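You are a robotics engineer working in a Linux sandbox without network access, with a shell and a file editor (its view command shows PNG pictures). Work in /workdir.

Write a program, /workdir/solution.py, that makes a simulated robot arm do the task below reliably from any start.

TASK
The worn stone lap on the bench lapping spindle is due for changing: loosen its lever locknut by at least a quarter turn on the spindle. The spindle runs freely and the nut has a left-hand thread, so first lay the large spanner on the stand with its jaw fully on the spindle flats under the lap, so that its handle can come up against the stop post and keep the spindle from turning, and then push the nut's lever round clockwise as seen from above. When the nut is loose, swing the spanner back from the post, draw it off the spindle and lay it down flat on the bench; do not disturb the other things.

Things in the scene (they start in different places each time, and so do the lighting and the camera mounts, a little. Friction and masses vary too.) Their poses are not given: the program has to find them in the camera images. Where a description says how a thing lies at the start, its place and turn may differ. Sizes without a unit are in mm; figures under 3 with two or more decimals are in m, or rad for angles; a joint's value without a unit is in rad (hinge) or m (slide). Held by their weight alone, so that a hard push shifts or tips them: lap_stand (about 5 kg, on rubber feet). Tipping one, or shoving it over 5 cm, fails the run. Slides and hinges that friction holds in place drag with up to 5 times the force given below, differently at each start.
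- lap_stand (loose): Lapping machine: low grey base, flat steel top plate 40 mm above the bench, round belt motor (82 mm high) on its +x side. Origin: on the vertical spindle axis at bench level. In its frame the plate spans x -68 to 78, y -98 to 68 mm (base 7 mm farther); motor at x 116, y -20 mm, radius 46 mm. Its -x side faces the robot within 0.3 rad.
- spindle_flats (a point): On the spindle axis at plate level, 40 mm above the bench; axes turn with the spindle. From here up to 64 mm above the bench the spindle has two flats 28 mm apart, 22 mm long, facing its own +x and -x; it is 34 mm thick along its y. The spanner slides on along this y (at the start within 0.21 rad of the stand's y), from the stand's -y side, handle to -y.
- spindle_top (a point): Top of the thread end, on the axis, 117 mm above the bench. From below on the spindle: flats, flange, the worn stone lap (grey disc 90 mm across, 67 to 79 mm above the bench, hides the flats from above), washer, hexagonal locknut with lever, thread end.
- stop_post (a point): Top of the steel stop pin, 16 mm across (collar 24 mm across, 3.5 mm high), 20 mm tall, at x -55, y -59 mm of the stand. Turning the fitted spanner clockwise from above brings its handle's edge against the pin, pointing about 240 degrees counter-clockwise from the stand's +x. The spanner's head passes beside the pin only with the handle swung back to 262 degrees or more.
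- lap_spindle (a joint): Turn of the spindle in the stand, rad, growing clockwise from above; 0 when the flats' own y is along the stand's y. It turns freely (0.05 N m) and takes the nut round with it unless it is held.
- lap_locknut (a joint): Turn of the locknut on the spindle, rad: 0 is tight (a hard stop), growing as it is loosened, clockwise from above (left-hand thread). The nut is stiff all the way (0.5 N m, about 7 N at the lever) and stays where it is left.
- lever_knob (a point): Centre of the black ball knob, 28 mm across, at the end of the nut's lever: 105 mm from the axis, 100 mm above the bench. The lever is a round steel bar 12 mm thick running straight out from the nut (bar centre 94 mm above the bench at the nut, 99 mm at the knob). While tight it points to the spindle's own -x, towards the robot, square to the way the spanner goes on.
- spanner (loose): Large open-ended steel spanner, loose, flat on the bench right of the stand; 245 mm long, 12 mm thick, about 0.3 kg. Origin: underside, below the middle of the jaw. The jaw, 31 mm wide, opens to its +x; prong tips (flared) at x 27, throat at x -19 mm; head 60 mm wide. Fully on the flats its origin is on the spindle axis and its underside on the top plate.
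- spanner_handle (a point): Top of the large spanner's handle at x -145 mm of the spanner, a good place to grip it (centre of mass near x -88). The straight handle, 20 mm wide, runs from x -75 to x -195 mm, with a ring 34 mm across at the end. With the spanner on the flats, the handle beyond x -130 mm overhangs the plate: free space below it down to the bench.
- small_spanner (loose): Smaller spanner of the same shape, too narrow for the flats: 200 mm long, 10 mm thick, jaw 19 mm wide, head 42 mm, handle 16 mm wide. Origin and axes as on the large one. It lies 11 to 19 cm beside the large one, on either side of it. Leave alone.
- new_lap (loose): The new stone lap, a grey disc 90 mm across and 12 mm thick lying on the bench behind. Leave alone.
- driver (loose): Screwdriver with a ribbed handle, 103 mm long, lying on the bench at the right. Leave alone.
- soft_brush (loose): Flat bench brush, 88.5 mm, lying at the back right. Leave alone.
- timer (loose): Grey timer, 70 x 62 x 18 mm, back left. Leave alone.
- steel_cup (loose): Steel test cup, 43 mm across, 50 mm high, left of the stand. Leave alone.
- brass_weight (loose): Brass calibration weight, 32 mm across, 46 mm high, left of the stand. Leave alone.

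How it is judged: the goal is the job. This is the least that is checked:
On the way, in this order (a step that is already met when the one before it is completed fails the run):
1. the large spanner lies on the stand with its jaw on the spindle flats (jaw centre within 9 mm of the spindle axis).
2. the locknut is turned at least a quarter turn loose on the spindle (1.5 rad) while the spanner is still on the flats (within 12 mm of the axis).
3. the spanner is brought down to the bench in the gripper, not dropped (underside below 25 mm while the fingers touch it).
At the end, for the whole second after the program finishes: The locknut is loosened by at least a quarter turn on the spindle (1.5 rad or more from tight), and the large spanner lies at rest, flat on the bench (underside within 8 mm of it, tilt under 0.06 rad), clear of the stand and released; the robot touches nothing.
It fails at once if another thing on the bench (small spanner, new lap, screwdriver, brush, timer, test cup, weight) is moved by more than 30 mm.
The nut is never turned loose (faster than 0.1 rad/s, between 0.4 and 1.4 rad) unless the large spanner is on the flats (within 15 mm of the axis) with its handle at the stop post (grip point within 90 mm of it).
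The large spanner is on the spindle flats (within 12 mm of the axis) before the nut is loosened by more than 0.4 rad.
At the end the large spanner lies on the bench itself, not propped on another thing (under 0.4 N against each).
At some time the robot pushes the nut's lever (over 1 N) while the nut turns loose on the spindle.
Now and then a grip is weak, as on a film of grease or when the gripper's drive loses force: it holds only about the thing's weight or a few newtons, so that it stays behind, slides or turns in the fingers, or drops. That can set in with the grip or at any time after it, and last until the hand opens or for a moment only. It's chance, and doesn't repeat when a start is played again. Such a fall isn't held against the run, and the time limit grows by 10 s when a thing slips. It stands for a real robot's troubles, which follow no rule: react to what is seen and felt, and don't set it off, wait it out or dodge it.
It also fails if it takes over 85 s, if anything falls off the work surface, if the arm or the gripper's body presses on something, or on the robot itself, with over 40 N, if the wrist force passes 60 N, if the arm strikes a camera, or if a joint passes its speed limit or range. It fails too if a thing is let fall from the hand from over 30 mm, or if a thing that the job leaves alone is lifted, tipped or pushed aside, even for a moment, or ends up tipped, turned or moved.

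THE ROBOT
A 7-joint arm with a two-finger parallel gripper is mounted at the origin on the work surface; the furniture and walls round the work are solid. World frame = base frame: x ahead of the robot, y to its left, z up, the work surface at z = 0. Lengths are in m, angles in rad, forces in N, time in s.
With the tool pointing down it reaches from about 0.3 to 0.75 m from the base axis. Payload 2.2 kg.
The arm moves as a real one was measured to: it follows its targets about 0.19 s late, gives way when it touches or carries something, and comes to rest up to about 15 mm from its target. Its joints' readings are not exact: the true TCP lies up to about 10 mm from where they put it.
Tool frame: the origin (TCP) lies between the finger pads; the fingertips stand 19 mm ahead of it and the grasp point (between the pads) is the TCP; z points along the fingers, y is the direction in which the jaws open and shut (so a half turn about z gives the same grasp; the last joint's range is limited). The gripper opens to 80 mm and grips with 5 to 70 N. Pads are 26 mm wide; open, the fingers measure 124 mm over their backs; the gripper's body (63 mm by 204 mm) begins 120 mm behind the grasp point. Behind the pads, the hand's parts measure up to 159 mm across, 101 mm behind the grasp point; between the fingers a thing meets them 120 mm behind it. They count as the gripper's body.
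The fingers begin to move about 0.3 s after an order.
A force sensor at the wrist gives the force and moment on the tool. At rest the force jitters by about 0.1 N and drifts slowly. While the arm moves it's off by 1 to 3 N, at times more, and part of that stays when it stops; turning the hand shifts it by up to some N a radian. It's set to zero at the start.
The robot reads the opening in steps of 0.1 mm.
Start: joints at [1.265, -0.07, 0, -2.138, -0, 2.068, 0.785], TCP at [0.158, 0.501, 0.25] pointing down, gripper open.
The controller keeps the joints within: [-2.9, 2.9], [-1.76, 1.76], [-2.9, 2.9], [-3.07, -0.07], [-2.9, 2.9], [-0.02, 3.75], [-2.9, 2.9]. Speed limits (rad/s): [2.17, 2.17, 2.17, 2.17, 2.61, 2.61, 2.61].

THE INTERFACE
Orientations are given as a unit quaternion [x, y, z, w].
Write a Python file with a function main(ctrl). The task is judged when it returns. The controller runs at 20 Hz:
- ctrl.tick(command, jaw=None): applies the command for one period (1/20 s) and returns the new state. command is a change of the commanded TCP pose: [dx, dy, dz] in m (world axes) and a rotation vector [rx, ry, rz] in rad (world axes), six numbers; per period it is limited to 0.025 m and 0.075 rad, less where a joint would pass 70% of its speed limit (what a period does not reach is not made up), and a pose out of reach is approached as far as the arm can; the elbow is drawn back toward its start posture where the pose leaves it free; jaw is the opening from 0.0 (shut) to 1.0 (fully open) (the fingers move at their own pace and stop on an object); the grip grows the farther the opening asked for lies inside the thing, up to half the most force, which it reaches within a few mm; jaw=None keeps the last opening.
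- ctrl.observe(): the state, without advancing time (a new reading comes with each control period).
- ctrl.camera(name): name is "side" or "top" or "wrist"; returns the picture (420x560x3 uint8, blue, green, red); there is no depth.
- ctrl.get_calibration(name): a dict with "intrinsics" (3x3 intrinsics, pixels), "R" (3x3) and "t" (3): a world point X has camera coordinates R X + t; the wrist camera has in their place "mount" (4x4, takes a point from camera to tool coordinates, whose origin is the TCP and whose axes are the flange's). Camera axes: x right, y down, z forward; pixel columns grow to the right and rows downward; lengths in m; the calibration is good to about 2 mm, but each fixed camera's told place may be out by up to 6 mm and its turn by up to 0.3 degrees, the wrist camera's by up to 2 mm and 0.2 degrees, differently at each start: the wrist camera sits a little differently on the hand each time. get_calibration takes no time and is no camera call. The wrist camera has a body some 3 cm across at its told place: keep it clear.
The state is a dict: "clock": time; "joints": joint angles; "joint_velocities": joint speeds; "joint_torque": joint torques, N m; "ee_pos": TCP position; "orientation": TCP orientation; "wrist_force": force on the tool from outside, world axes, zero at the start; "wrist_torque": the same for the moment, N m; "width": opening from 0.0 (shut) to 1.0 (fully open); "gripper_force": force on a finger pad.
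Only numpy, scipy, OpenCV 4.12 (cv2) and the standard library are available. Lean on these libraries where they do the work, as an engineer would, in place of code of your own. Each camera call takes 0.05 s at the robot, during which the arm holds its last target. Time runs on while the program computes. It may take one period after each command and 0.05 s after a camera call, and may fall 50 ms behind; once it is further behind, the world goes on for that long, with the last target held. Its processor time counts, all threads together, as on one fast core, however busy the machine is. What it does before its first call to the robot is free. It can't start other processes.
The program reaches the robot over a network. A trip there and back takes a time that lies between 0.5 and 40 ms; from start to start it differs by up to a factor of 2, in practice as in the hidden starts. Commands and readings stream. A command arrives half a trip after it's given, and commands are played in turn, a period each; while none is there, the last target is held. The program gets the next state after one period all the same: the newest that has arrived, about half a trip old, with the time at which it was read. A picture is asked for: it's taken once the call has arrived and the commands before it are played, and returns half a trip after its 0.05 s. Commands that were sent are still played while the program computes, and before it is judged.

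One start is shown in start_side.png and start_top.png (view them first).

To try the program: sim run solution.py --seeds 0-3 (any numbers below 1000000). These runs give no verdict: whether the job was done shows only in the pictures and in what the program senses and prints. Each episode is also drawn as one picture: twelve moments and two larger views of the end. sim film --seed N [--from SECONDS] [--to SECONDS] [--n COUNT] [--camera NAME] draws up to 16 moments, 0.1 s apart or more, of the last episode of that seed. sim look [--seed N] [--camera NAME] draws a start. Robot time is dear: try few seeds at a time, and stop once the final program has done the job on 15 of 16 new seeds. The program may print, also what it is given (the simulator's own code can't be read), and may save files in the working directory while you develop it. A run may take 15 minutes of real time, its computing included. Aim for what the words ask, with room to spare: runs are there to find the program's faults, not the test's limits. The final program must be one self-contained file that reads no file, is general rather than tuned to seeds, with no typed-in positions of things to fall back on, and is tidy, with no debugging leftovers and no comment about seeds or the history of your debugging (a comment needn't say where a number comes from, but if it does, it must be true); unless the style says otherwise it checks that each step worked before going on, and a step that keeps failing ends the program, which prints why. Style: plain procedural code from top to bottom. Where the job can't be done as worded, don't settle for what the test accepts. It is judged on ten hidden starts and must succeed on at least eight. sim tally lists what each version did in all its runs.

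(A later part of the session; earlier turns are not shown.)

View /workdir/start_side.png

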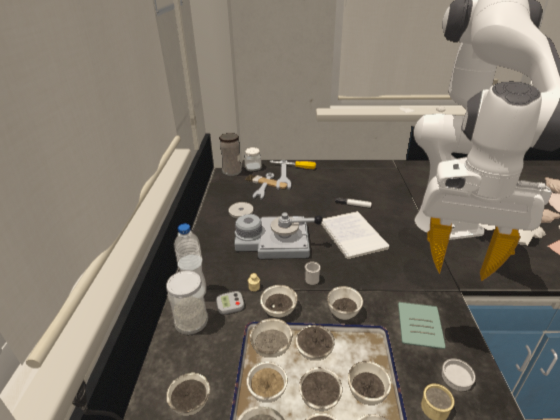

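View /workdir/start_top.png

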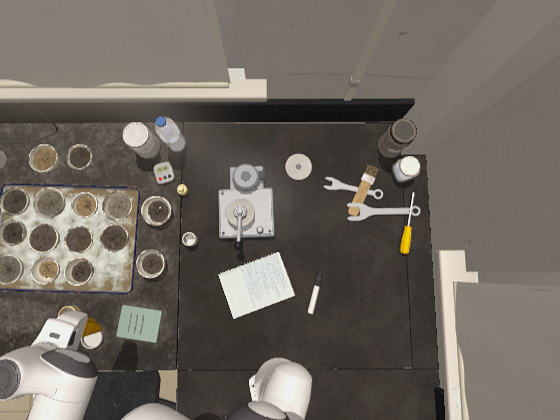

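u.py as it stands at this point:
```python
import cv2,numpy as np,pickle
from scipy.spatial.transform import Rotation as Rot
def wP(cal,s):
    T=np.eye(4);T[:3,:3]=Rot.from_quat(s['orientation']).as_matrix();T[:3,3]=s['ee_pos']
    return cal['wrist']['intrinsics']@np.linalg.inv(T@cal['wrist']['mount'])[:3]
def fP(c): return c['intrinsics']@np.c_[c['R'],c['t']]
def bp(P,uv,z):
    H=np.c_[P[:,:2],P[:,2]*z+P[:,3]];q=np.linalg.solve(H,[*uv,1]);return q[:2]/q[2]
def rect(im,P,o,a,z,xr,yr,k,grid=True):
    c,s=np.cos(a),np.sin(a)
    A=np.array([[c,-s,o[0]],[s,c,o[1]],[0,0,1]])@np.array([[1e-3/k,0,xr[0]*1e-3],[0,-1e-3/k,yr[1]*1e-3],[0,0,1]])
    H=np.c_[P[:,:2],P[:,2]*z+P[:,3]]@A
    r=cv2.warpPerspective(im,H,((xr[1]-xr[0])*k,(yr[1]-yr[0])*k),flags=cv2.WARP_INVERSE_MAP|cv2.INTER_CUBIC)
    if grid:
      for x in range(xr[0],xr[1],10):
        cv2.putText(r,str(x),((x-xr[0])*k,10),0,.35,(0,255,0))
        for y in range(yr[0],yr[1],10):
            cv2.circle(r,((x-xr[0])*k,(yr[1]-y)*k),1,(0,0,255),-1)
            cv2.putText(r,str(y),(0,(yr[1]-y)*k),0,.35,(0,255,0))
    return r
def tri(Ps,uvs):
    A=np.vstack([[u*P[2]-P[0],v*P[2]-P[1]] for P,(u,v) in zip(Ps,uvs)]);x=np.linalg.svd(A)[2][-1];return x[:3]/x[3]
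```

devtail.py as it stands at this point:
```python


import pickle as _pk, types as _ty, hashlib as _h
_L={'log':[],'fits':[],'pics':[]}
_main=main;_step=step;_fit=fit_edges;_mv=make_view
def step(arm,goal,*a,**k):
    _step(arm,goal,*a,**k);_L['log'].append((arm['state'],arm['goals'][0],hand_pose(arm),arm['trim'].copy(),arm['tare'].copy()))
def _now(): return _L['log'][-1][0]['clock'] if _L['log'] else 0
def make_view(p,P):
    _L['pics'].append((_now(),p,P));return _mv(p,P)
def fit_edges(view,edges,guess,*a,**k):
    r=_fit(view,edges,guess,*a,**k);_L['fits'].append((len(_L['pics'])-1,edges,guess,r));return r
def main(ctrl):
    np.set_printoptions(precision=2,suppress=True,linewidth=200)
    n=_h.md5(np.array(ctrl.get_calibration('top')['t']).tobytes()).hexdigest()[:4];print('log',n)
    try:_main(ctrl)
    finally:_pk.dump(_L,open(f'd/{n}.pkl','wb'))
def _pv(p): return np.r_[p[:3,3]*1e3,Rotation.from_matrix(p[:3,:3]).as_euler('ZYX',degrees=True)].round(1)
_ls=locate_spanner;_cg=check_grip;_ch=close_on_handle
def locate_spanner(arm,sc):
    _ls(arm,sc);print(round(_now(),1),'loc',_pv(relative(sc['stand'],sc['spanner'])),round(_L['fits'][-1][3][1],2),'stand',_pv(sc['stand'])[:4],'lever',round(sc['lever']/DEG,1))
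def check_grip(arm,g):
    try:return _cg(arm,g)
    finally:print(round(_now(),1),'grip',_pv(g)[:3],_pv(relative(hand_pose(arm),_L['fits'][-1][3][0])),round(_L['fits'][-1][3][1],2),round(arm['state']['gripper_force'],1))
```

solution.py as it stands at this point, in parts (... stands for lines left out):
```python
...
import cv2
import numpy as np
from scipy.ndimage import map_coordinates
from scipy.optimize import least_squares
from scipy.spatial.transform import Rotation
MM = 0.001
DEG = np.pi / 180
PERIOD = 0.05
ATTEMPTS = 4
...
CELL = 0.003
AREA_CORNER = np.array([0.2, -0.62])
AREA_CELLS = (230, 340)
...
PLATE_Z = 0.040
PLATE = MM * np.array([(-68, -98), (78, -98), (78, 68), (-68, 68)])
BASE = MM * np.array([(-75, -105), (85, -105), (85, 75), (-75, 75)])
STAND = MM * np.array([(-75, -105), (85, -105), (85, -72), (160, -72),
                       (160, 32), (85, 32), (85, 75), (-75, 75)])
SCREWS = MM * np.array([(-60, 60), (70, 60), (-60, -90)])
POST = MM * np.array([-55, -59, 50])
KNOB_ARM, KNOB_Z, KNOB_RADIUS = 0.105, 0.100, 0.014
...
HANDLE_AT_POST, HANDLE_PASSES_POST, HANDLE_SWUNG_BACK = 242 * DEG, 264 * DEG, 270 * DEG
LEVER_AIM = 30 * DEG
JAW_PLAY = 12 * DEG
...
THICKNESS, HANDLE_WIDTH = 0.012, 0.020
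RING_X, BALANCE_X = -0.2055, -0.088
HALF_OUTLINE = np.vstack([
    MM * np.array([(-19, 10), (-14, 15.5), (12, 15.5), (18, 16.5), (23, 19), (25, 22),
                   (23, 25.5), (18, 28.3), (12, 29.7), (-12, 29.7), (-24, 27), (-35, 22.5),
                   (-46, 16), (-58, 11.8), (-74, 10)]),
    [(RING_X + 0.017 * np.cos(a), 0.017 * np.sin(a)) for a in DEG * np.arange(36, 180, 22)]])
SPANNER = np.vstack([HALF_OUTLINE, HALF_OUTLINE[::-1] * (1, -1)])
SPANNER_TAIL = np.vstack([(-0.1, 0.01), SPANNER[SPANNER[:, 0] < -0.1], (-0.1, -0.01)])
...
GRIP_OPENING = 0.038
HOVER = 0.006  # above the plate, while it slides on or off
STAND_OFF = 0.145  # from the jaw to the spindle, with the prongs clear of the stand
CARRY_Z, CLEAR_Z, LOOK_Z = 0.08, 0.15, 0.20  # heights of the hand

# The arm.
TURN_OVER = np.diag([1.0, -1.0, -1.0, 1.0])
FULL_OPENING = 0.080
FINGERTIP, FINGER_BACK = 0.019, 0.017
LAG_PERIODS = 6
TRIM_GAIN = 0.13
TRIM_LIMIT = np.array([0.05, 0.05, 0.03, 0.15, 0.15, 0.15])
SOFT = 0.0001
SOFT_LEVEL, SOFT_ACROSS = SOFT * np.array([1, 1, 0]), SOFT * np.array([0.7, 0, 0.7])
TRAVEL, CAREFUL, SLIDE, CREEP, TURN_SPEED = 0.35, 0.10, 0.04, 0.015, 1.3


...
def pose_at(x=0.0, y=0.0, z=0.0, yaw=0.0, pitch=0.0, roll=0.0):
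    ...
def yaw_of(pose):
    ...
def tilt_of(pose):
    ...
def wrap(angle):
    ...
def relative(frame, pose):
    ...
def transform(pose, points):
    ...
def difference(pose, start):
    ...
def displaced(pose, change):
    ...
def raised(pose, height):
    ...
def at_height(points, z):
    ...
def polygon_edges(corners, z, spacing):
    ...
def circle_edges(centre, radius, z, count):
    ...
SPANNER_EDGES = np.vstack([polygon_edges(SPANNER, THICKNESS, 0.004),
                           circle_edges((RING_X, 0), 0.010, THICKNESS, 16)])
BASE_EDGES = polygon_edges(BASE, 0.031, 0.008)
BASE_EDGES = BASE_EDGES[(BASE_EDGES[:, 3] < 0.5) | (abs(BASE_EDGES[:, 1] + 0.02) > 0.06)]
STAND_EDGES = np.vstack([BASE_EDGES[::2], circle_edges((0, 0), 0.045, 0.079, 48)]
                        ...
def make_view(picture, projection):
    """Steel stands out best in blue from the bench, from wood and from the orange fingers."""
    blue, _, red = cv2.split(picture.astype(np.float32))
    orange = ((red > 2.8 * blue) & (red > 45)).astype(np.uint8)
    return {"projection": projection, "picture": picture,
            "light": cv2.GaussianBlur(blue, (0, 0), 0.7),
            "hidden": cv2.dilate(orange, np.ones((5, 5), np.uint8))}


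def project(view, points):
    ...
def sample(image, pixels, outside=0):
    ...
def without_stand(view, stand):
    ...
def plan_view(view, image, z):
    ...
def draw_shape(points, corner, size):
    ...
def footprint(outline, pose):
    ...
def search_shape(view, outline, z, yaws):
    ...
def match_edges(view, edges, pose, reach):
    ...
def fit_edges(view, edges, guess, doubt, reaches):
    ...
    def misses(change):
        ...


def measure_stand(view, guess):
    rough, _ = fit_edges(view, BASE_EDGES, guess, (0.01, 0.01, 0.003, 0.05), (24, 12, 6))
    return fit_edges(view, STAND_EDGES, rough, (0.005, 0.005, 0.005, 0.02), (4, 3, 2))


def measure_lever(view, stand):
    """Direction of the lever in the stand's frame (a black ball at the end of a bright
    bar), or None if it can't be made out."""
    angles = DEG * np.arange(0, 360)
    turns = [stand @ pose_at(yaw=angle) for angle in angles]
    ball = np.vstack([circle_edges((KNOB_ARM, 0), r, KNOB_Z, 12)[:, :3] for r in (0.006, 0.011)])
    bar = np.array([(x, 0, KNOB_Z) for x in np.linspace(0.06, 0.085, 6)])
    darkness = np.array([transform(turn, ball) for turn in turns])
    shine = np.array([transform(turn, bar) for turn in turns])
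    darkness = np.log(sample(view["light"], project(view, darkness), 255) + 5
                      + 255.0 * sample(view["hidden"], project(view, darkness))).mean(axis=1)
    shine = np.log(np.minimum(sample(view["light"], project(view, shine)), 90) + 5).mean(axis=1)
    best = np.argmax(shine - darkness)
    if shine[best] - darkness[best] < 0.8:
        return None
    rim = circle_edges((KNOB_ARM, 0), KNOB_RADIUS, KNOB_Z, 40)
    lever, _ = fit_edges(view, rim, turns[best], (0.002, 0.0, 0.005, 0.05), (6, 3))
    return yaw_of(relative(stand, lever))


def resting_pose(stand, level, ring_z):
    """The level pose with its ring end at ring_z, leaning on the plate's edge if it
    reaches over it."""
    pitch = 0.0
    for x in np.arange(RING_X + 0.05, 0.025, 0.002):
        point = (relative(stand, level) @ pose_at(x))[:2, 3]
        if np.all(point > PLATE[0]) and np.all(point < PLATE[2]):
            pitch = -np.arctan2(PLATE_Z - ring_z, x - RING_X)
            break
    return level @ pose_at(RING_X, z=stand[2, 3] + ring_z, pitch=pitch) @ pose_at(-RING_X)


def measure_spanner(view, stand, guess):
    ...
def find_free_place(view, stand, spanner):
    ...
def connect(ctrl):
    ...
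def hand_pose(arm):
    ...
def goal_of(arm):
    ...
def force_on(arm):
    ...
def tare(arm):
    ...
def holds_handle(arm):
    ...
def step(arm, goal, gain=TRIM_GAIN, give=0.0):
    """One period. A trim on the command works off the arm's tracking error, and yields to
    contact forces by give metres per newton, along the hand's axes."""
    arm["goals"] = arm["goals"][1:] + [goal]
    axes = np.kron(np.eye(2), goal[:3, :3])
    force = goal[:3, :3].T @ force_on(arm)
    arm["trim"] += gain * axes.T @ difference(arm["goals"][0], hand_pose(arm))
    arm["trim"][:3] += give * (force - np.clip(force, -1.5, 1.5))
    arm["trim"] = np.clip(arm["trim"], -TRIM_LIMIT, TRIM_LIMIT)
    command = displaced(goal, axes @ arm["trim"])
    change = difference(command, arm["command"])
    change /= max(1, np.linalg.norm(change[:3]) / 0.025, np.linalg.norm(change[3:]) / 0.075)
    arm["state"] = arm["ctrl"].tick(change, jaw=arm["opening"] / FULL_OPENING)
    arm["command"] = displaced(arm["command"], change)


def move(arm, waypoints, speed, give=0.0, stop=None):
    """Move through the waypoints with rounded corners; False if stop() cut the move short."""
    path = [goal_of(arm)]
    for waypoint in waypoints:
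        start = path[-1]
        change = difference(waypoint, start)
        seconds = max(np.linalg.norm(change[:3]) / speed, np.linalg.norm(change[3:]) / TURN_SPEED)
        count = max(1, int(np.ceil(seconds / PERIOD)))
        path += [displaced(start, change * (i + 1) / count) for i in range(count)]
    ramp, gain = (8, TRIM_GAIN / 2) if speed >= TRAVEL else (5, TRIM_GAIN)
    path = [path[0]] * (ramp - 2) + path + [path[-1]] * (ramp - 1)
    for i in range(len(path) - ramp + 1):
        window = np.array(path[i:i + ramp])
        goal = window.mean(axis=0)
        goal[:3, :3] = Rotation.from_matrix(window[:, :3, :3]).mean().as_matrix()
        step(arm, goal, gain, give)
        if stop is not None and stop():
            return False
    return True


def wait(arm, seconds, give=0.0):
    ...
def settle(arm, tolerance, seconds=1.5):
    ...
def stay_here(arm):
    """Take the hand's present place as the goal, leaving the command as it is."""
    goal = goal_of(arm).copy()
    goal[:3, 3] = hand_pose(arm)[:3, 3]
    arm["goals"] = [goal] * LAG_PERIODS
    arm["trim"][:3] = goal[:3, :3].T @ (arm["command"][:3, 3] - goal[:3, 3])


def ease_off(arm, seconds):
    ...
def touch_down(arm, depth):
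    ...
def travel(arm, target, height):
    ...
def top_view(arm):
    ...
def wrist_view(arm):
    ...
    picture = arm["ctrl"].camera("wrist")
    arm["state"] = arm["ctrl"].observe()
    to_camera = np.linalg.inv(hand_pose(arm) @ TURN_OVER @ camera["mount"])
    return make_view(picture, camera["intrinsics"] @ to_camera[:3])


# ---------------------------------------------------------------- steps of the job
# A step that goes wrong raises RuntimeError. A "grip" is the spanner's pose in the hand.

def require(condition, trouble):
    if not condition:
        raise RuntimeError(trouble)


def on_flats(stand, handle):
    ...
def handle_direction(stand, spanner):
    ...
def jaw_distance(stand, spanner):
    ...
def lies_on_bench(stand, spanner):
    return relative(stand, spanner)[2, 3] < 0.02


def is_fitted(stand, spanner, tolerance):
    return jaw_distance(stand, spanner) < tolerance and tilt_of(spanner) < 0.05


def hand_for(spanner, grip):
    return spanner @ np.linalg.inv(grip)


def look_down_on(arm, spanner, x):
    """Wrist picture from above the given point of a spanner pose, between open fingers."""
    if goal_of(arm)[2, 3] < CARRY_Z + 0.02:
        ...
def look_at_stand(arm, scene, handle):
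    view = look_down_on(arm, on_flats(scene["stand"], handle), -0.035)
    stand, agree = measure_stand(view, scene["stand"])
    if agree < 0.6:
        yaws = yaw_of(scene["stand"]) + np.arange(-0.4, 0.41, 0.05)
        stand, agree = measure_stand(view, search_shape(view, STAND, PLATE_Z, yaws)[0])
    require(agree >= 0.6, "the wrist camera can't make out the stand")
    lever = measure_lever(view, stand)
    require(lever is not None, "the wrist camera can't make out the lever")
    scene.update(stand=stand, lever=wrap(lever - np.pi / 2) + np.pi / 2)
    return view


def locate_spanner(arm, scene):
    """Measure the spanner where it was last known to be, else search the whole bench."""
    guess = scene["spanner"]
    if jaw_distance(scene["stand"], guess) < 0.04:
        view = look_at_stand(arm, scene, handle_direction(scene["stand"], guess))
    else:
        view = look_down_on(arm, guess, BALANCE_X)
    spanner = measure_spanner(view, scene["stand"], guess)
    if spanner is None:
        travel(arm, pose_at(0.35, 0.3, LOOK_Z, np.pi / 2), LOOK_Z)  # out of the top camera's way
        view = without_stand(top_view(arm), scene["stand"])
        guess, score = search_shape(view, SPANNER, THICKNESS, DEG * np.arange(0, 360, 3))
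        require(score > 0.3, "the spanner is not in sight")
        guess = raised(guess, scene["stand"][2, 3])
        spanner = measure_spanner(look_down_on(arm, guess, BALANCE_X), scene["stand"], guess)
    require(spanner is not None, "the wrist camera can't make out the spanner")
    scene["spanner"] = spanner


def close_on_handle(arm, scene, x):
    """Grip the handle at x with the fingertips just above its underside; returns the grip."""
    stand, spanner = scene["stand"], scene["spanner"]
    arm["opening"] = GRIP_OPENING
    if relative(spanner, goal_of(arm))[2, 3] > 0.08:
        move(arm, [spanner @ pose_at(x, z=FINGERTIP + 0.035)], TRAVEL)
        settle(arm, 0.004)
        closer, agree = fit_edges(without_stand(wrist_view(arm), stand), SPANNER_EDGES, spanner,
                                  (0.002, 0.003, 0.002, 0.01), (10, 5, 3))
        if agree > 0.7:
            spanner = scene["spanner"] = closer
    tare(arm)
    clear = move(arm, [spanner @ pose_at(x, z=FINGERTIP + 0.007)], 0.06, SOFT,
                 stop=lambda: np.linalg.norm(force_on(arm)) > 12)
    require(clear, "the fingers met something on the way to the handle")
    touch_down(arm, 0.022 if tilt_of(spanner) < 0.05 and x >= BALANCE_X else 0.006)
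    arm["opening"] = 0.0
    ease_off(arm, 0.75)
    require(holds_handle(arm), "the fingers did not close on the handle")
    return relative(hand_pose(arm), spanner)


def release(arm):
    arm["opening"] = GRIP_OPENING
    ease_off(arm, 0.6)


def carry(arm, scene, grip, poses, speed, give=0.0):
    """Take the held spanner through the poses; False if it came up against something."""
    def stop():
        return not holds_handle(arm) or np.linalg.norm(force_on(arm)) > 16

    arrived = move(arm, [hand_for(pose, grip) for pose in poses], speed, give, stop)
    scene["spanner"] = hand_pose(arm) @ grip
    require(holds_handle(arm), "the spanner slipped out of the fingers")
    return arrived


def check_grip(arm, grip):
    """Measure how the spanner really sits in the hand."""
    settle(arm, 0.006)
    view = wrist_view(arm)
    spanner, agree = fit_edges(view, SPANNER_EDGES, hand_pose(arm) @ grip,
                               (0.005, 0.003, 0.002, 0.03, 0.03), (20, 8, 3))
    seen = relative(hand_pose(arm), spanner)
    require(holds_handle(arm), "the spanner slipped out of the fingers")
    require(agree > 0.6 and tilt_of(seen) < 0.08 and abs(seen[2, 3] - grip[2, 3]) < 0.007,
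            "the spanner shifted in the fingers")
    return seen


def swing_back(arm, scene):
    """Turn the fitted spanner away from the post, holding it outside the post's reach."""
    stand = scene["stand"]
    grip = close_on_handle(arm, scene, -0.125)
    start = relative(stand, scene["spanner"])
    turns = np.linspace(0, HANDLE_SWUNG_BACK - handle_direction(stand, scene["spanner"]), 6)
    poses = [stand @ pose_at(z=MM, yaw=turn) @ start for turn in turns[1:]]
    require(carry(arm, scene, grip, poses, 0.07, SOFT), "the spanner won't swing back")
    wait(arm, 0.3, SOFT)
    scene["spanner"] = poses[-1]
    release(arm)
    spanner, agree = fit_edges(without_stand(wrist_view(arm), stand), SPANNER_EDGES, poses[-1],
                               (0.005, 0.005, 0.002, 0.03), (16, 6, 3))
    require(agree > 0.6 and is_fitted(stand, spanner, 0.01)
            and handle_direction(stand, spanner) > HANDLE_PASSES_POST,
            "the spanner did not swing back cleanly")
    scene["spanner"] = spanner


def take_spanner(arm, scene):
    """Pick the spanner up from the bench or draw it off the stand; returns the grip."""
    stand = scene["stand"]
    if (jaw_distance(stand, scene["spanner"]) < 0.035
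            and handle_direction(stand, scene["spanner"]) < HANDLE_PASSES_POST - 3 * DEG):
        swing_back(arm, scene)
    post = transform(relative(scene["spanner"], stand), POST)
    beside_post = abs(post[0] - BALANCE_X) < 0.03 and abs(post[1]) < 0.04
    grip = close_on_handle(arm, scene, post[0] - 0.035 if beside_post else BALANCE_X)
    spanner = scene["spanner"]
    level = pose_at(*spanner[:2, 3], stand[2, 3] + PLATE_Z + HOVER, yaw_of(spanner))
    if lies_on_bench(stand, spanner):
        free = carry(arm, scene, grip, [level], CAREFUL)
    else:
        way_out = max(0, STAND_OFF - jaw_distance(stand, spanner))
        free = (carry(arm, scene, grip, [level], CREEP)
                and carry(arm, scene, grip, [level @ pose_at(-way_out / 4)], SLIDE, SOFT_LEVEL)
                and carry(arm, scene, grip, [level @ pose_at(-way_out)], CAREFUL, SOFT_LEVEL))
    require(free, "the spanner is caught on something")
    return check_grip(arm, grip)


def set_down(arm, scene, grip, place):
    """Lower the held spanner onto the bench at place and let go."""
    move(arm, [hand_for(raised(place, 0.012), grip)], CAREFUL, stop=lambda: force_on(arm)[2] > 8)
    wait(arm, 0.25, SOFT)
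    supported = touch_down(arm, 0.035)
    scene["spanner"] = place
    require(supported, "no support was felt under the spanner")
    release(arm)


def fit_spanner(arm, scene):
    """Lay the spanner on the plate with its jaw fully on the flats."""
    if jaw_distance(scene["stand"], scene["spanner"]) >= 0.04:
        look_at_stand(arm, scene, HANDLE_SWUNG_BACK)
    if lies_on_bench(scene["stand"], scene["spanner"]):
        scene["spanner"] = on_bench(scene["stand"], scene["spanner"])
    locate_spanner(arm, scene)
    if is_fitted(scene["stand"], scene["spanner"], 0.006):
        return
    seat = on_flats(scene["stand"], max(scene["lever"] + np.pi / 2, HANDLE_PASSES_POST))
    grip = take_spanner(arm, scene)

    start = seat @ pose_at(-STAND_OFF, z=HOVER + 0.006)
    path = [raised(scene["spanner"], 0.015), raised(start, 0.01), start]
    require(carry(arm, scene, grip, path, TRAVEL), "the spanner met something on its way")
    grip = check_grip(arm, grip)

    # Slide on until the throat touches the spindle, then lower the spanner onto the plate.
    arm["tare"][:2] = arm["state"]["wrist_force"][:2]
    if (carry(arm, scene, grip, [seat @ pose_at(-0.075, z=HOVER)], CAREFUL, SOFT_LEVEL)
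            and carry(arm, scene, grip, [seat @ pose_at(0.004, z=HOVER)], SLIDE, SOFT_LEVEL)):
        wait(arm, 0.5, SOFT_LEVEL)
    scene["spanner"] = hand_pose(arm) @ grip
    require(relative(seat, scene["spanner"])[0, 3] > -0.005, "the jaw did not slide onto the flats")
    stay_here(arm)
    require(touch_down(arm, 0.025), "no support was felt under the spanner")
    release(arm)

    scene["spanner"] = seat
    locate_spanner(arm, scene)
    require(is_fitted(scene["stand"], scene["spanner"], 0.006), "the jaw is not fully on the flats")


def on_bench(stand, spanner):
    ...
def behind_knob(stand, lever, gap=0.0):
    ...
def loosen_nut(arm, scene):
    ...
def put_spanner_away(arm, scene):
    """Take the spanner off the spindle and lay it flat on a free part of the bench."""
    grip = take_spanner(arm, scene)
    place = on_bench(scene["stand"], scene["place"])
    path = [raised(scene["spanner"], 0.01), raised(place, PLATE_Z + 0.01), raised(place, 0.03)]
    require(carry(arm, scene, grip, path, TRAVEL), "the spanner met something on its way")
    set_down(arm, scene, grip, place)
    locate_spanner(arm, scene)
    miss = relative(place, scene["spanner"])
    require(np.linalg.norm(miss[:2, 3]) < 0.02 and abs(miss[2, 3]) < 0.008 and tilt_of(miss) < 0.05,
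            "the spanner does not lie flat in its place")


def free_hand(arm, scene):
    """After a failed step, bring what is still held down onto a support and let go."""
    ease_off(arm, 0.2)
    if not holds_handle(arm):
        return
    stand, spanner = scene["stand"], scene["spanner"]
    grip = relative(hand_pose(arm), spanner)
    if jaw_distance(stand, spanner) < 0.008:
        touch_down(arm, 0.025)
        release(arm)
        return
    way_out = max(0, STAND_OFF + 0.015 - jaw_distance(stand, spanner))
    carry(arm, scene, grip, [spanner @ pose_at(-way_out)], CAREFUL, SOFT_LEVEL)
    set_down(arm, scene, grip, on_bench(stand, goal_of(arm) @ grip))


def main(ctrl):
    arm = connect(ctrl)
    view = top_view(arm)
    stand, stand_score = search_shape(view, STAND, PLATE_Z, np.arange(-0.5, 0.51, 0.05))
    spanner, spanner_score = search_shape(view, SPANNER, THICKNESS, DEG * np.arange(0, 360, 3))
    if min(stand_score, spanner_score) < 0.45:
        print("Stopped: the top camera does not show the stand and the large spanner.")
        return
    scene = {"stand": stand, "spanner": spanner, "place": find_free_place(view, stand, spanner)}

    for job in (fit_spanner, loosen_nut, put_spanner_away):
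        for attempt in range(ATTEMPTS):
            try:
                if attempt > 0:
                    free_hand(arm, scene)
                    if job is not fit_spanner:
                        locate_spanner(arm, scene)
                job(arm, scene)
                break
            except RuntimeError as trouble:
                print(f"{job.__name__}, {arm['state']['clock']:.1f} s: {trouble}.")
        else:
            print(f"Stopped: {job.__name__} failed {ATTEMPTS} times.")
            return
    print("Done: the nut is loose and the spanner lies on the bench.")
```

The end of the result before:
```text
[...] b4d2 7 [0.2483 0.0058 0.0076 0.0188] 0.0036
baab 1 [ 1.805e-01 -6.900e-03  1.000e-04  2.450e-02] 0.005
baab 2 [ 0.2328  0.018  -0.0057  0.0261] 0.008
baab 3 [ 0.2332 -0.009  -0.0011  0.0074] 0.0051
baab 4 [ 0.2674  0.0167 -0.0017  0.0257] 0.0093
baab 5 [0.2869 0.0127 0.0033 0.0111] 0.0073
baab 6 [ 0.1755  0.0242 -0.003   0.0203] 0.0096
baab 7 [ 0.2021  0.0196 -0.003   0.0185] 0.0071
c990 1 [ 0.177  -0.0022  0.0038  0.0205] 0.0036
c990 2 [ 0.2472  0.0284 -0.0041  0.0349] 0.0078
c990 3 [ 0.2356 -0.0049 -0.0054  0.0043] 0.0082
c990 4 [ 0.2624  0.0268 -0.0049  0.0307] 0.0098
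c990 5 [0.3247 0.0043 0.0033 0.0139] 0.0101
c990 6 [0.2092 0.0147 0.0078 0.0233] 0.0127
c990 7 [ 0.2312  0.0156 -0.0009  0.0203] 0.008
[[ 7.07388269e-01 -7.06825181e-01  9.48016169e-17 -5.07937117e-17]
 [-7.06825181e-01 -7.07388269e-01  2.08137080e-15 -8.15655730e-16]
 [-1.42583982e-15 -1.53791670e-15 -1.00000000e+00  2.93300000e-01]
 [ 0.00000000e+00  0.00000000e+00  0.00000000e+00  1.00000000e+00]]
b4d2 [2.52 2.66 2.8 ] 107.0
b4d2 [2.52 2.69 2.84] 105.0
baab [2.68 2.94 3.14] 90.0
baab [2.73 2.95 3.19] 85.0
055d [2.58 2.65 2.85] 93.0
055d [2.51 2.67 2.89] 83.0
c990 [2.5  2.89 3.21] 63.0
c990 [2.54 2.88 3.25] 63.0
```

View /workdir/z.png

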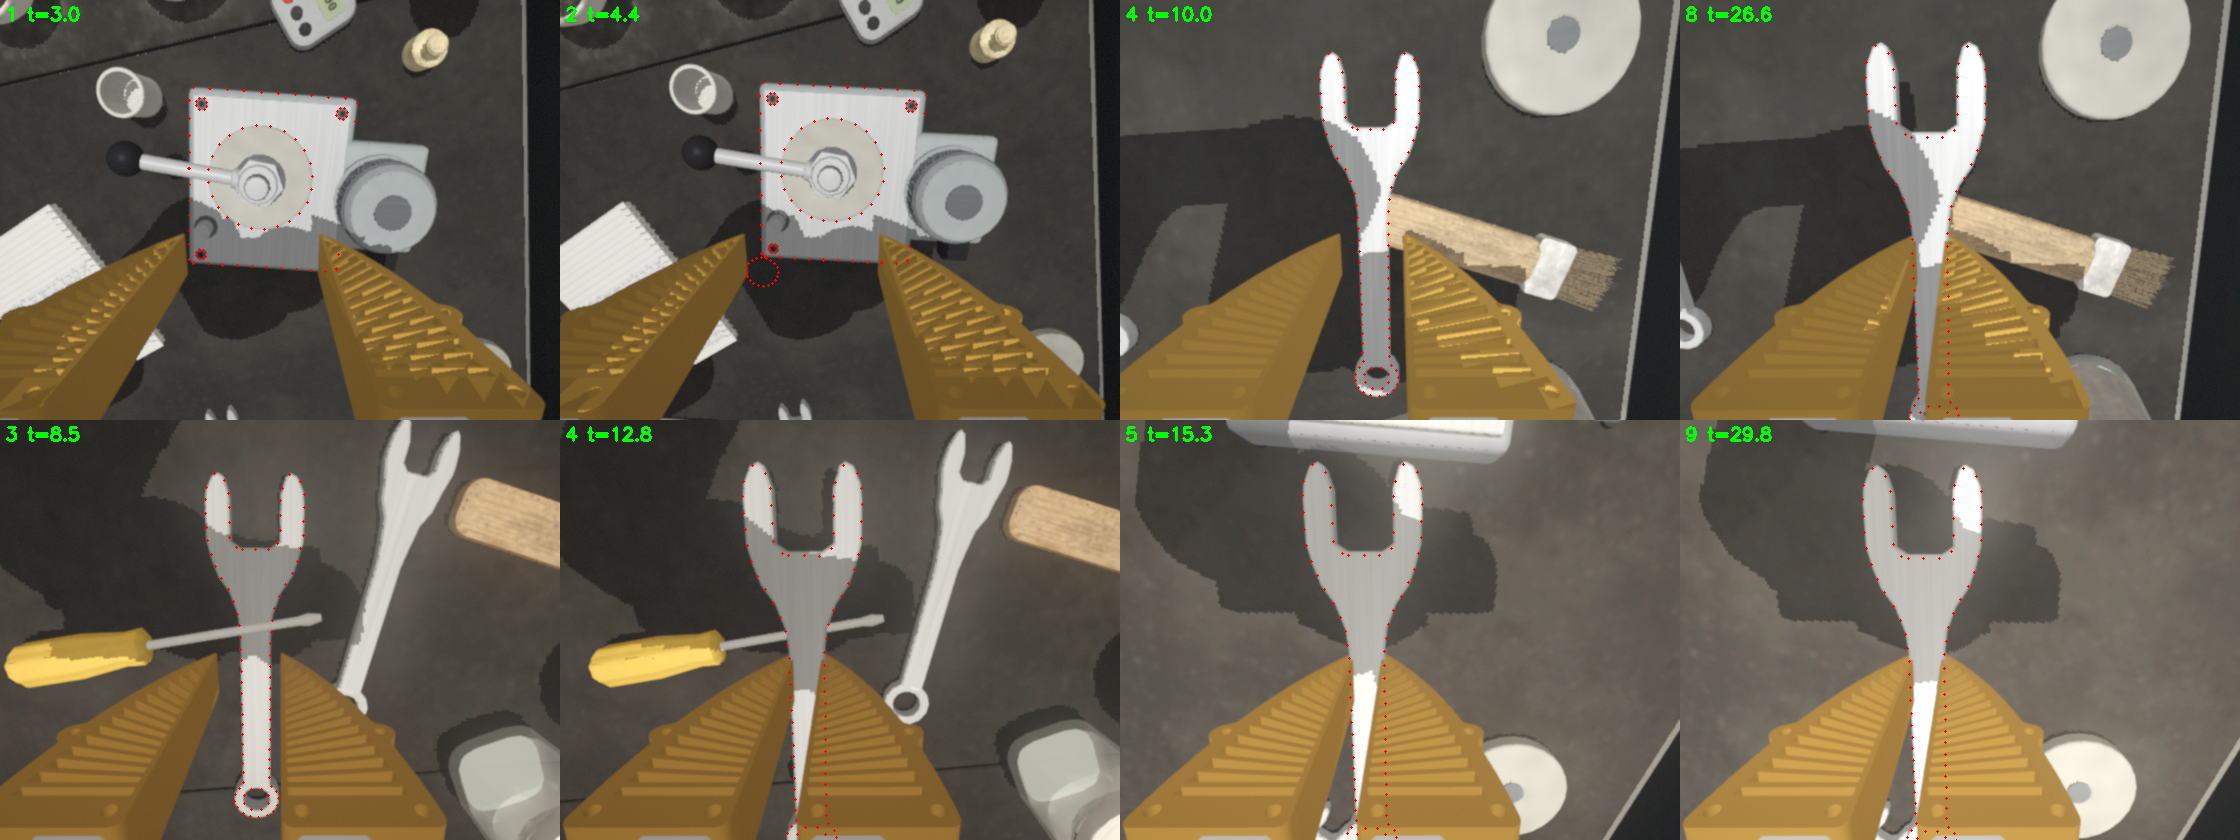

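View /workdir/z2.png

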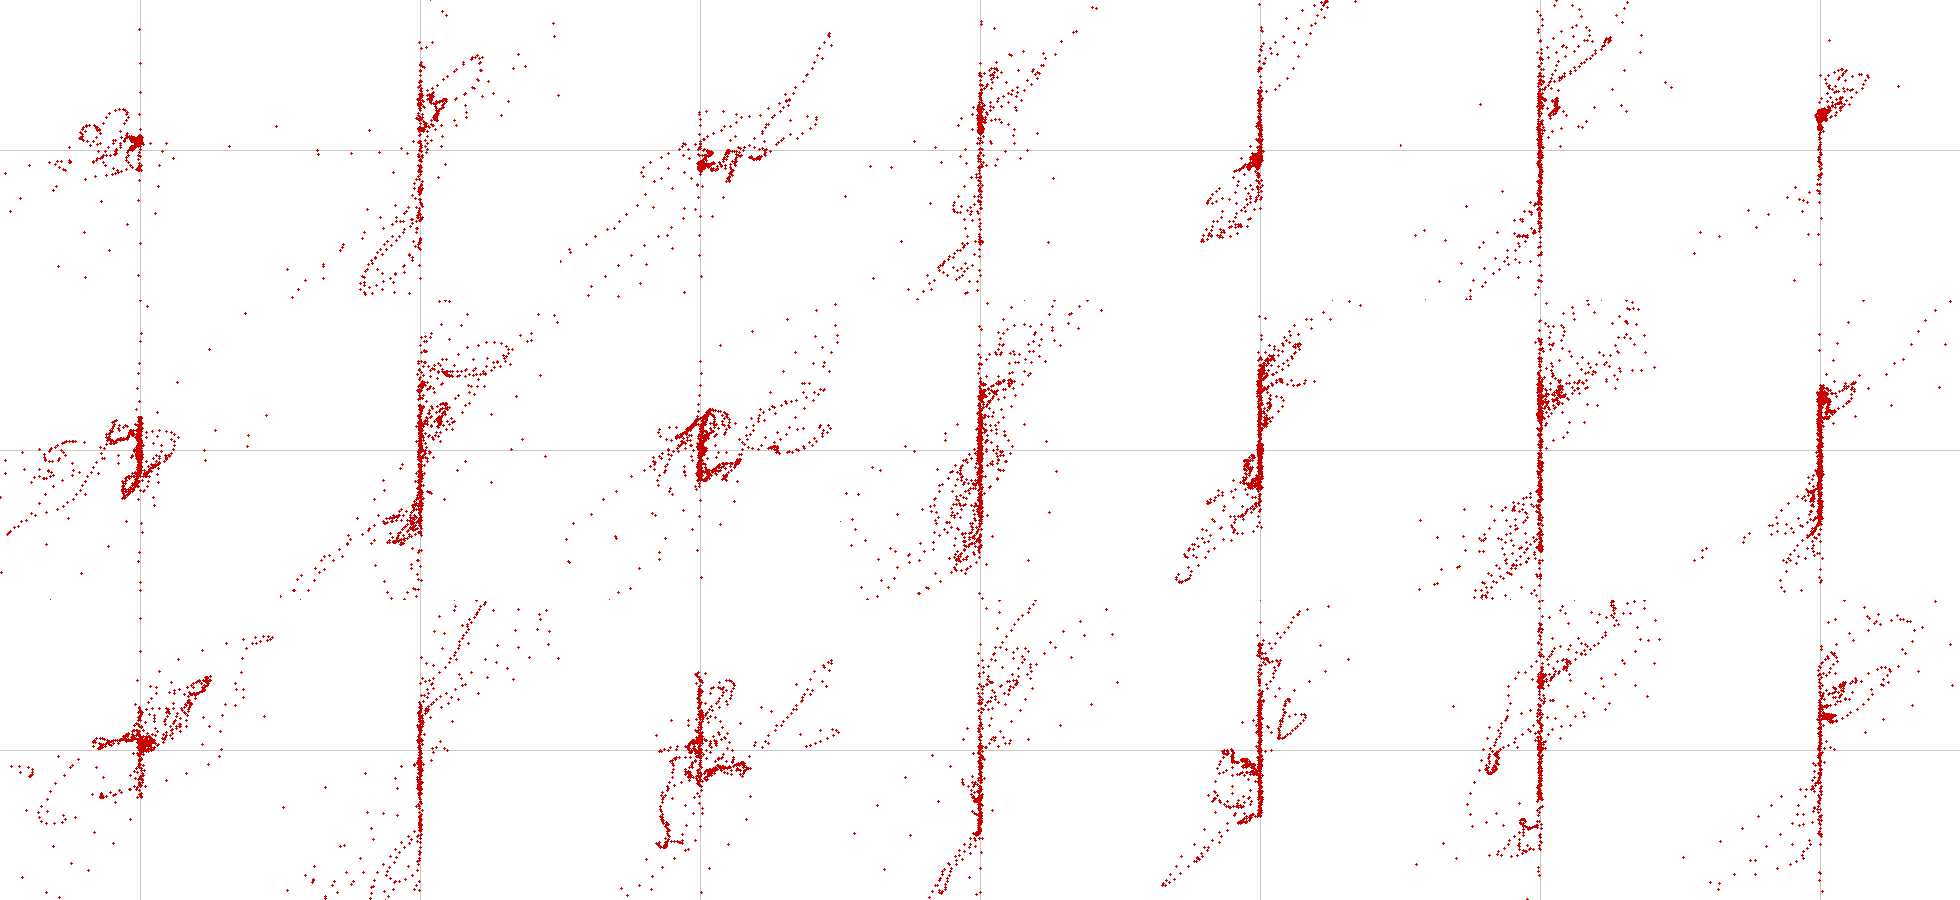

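```bash
cd /workdir; cat > s1.py <<'E'
import numpy as np
def run(kp,ki,f,b,m,d,v):
    g=np.r_[np.zeros(5),np.arange(30)*v*.05,np.full(50,30*v*.05)];g=np.convolve(np.r_[np.zeros(4),g],np.ones(5)/5,'valid')
    q=qd=0;tr=-f*.5;C=[tr]*d;E=[]
    for i,x in enumerate(g):
        e=(g[max(i-5,0)]+g[max(i-6,0)])/2-q;tr+=ki*e;E.append(e)
        for _ in range(50):
            C.append(x+tr+kp*e);F=C[-d]-q-b*qd;n=qd+F/m*.001;qd=np.sign(n)*max(0,abs(n)-f/m*.001);q+=qd*.001
    E=np.array(E);return E.max(),E[38:].min(),abs(E[25:35]).max(),abs(E[55:]).max()
np.set_printoptions(precision=1,suppress=True)
for kp,ki in [(0,.13),(.4,.13),(.7,.13),(.7,.2),(1,.2),(1,.3),(1.5,.3)]:
    print(kp,ki,*[np.array(run(kp,ki,f,b,m,d,v)) for f,b,m,d,v in [(6,.17,.016,60,40),(6,.17,.02,100,100),(1,.13,.02,110,60)]])
E
python3 s1.py
python3 - <<'E'
s=open('solution.py').read()
def rep(x,y):
    global s
    assert x in s,x
    s=s.replace(x,y)
def between(a,b): return s[s.index(a):s.index(b)]
rep("red > 2.8 * blue","red > 2.1 * blue")
rep(between("def measure_lever","def resting_pose"),'''def measure_lever(view, stand):
    """Direction of the lever in the stand's frame (a black ball at the end of a bright
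    bar), or None if it can't be made out."""
    def light_at(points):
        pixels = project(view, np.array([transform(turn, points) for turn in turns]))
        return np.log(sample(view["light"], pixels, 60) + 10)

    turns = [stand @ pose_at(yaw=angle) for angle in DEG * np.arange(0, 205)]
    rim = circle_edges((KNOB_ARM, 0), KNOB_RADIUS, KNOB_Z, 40)
    inside = light_at(rim[:, :3] + 0.004 * rim[:, 3:])
    outside = light_at(rim[:, :3] - 0.004 * rim[:, 3:])
    bar = light_at([(x, 0, KNOB_Z) for x in np.linspace(0.06, 0.086, 6)])
    contrast = bar.min(axis=1) - np.percentile(inside, 85, axis=1)
    best = np.argmax(np.minimum(contrast, 0.8) + 4 * np.clip(outside - inside, -0.2, 0.2).mean(axis=1))
    if contrast[best] < 0.5:
        return None
    lever, _ = fit_edges(view, rim, turns[best], (0.002, 0.0, 0.005, 0.03), (5, 3))
    return wrap(yaw_of(relative(stand, lever)) - np.pi / 2) + np.pi / 2


''')
rep("lever=wrap(lever - np.pi / 2) + np.pi / 2","lever=lever")
open('solution.py','w').write(s)
E
cat > t2.py <<'E'
from u import *;import solution as S;from solution import *;import glob,sys
for f in sorted(glob.glob('d/????.pkl')):
    L=pickle.load(open(f,'rb'));o=[]
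    for j,e,g,(r,q) in L['fits']:
        if len(e)==len(STAND_EDGES):
            l=measure_lever(make_view(*L['pics'][j][1:]),r);o.append((j,round(float(q),2),l and round(float(l/DEG),1)))
    print(f,o)
E
python3 t2.py
```

```text
0 0.13 [ 7.5 -0.8  2.8  0.3] [12.7 -2.5  4.8  2.5] [ 3.5 -1.6  2.9  0.6]
0.4 0.13 [ 6.7 -0.1  1.1  0.1] [11.7 -4.8  3.2  4.8] [ 3.4 -3.   3.   1.6]
0.7 0.13 [6.2 0.  1.3 0. ] [11.3 -4.8  3.4  4.8] [ 3.3 -2.6  3.4  1.7]
0.7 0.2 [ 6.1 -0.2  1.3  0.2] [11.2 -7.2  6.9  2.5] [ 4.9 -4.9  4.3  3.8]
1 0.2 [ 5.7 -0.6  1.7  0.4] [10.8 -6.   7.2  1.7] [ 5.3 -6.3  5.3  4.7]
1 0.3 [ 5.5 -1.8  2.7  0.9] [ 12.4 -14.1  12.4   6.9] [ 70.4 -47.8   8.3  70.4]
1.5 0.3 [ 5.1 -3.1  3.3  3. ] [ 14.4 -18.3  14.4  10.6] [ 195.8 -341.1    9.6  341.1]
d/055d.pkl [(1, 0.86, 177.7), (2, 0.83, 177.5), (3, 0.83, 177.6), (4, 0.84, 177.6)]
d/b4d2.pkl [(1, 0.93, 172.8), (2, 0.98, 172.8), (5, 0.98, 172.6)]
d/baab.pkl [(1, 0.94, 184.4), (6, 0.93, 183.8), (10, 0.94, 184.1)]
d/c990.pkl [(1, 0.94, 190.0), (10, 0.91, 189.7), (13, 0.92, 29.3)]
```

```bash
cd /workdir; cat > ed.py <<'E'
s=open('solution.py').read()
def rep(x,y):
    global s
    assert x in s,x
    s=s.replace(x,y)
def between(a,b): return s[s.index(a):s.index(b,s.index(a))]
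def save(): open('solution.py','w').write(s)
E
python3 - <<'E'
from ed import *
rep("LAG_PERIODS = 6","LAG_PERIODS = 7  # goals remembered; the arm is between the oldest two")
rep(between("def step(","    command = displaced(goal"),'''def step(arm, goal, give=0.0, precise=True):
    """One period. In precise moves a trim on the command works off the arm's tracking error,
    and yields to contact forces by give metres per newton, along the hand's axes."""
    arm["goals"] = arm["goals"][1:] + [goal]
    axes = np.kron(np.eye(2), goal[:3, :3])
    if precise:
        error = np.mean([difference(due, hand_pose(arm)) for due in arm["goals"][:2]], axis=0)
        force = goal[:3, :3].T @ force_on(arm)
        arm["trim"] += TRIM_GAIN * axes.T @ error
        arm["trim"][:3] += give * (force - np.clip(force, -1.5, 1.5))
        arm["trim"] = np.clip(arm["trim"], -TRIM_LIMIT, TRIM_LIMIT)
    else:
        arm["trim"] += 0.15 * ((0, 0, SAG * holds_handle(arm), 0, 0, 0) - arm["trim"])
''')
rep("TRIM_GAIN = 0.13","SAG = 0.007  # under the spanner's weight\nTRIM_GAIN = 0.13")
rep("ramp, gain = (8, TRIM_GAIN / 2) if speed >= TRAVEL else (5, TRIM_GAIN)","ramp = 9 if speed >= TRAVEL else 5")
rep("step(arm, goal, gain, give)","step(arm, goal, give, precise=speed < TRAVEL)")
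rep('''as the goal, leaving the command as it is."""''','''as the goal."""''')
rep('''    arm["trim"][:3] = goal[:3, :3].T @ (arm["command"][:3, 3] - goal[:3, 3])\n''','')
rep('''        settle(arm, 0.004)
        closer''','''        settle(arm, 0.008)
        closer''')
rep(between('''    if jaw_distance(scene["stand"], scene["spanner"]) >= 0.04:''',"    locate_spanner"),'''    if scene["lever"] is None:
        look_at_stand(arm, scene, HANDLE_SWUNG_BACK)
''')
rep('''    arm["tare"][:2] =''','''    scene["lever"] = None  # the jaw may turn the spindle
    arm["tare"][:2] =''')
rep('''scene = {"stand": stand, "spanner": spanner, "place": find_free_place(view, stand, spanner)}''','''scene = {"stand": stand, "lever": None, "spanner": spanner, "grip": None,
             "place": find_free_place(view, stand, spanner)}''')
# keep the grip in the scene
rep('''A "grip" is the spanner's pose in the hand.''','''The scene holds what is known: the poses of the
# stand and the spanner, the lever's direction, the "grip" (the spanner's pose in the hand) and
# the free "place" on the bench.''')
rep('''def hand_for(spanner, grip):
    return spanner @ np.linalg.inv(grip)''','''def hand_for(scene, spanner):
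    return spanner @ np.linalg.inv(scene["grip"])''')
rep("just above its underside; returns the grip.","at the level of its underside.")
rep('''    require(holds_handle(arm), "the fingers did not close on the handle")
    return relative(hand_pose(arm), spanner)''','''    scene["grip"] = relative(hand_pose(arm), spanner)
    require(holds_handle(arm), "the fingers did not close on the handle")''')
rep("carry(arm, scene, grip, ","carry(arm, scene, ")
rep("hand_for(pose, grip)","hand_for(scene, pose)")
rep("hand_pose(arm) @ grip",'hand_pose(arm) @ scene["grip"]')
rep("def check_grip(arm, grip)","def check_grip(arm, scene)")
rep(between("    require(agree > 0.6 and tilt_of(seen)","\n\ndef swing_back"),'''    slide = abs(seen[2, 3] - scene["grip"][2, 3])
    require(agree > 0.5 and tilt_of(seen) < 0.08 and slide < 0.007,
            "the spanner shifted in the fingers")
    scene.update(spanner=spanner, grip=seen)
''')
rep("grip = close_on_handle","close_on_handle")
rep("off the stand; returns the grip.","off the stand.")
rep("return check_grip(arm, grip)","check_grip(arm, scene)")
rep("grip = check_grip(arm, grip)","check_grip(arm, scene)")
rep("grip = take_spanner","take_spanner")
rep("set_down(arm, scene, grip, ","set_down(arm, scene, ")
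rep("hand_for(raised(place, 0.012), grip)","hand_for(scene, raised(place, 0.01))")
rep('''    stand, spanner = scene["stand"], scene["spanner"]
    grip = relative(hand_pose(arm), spanner)
''','''    stand, spanner = scene["stand"], hand_pose(arm) @ scene["grip"]
''')
rep("goal_of(arm) @ grip",'goal_of(arm) @ scene["grip"]')
save()
E
sed -i "s/def check_grip(arm,g):/def check_grip(arm,sc):\n    g=sc['grip']/; s/_cg(arm,g)/_cg(arm,sc)/" devtail.py
cat solution.py devtail.py > dev.py; sim run dev.py --seeds 0-1
```

```text
seed 0: ran (47.19 s, 1.63 s of it while the program computed)
  peaks (forces smoothed over 0.04 s; joint_speed as a share of its limit): {'wrist_N': 14.0, 'joint_speed': 0.51}
  printed:
    log b4d2
    5.3 loc [ 180.1 -293.3    0.5  102.     0.     0. ] 0.88 stand [581.7 179.5   5.7 -17.2] lever 172.7
    10.9 grip [ 88.3  -0.7 -18.8] [ 88.   -0.3 -18.9  -0.    0.7   0.1] 0.82 35.0
    13.0 grip [ 88.   -0.3 -18.9] [ 87.6  -0.3 -18.7  -0.2  -1.1   0.1] 0.81 35.0
    fit_spanner, 25.0 s: the wrist camera can't make out the spanner.
    fit_spanner, 31.9 s: the wrist camera can't make out the spanner.
    fit_spanner, 38.7 s: the wrist camera can't make out the spanner.
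    fit_spanner, 45.6 s: the wrist camera can't make out the spanner.
    Stopped: fit_spanner failed 4 times.
seed 1: ran (50.96 s, 0.24 s of it while the program computed)
  peaks (forces smoothed over 0.04 s; joint_speed as a share of its limit): {'wrist_N': 10.81, 'joint_speed': 0.53}
  printed:
    log baab
    5.2 loc [-111.5 -405.8    0.3   69.4    0.     0. ] 0.98 stand [533.4 187.    4.4  12.7] lever 184.0
    10.6 grip [ 88.3  -0.1 -19.8] [ 87.4   1.4 -18.3  -0.2  -0.6   0.1] 0.86 35.0
    13.2 grip [ 87.4   1.4 -18.3] [ 87.3   1.4 -18.1  -0.1  -0.8   0.1] 0.78 35.0
    20.7 loc [-0.9  4.1 44.6 93.6  0.   0. ] 1.0 stand [533.3 187.1   4.   12.7] lever 184.0
    31.8 loc [ 0.7  1.2 41.  62.7  0.   0. ] 1.0 stand [532.8 187.4   4.3  12.8] lever 29.7
    The nut is loose by about 1.94 rad.
    43.8 grip [ 89.5  -3.2 -18.8] [ 87.    0.2 -18.   -1.   -1.1   0.4] 0.81 34.8
    49.5 loc [  10.7 -186.2   -1.    57.2    0.     0. ] 0.99 stand [532.8 187.4   4.3  12.8] lever 29.7
    Done: the nut is loose and the spanner lies on the bench.
seed 0 drawn, picture: /workdir/pics/film_7_0.png
seed 1 drawn, picture: /workdir/pics/film_7_1.png
2 run
```

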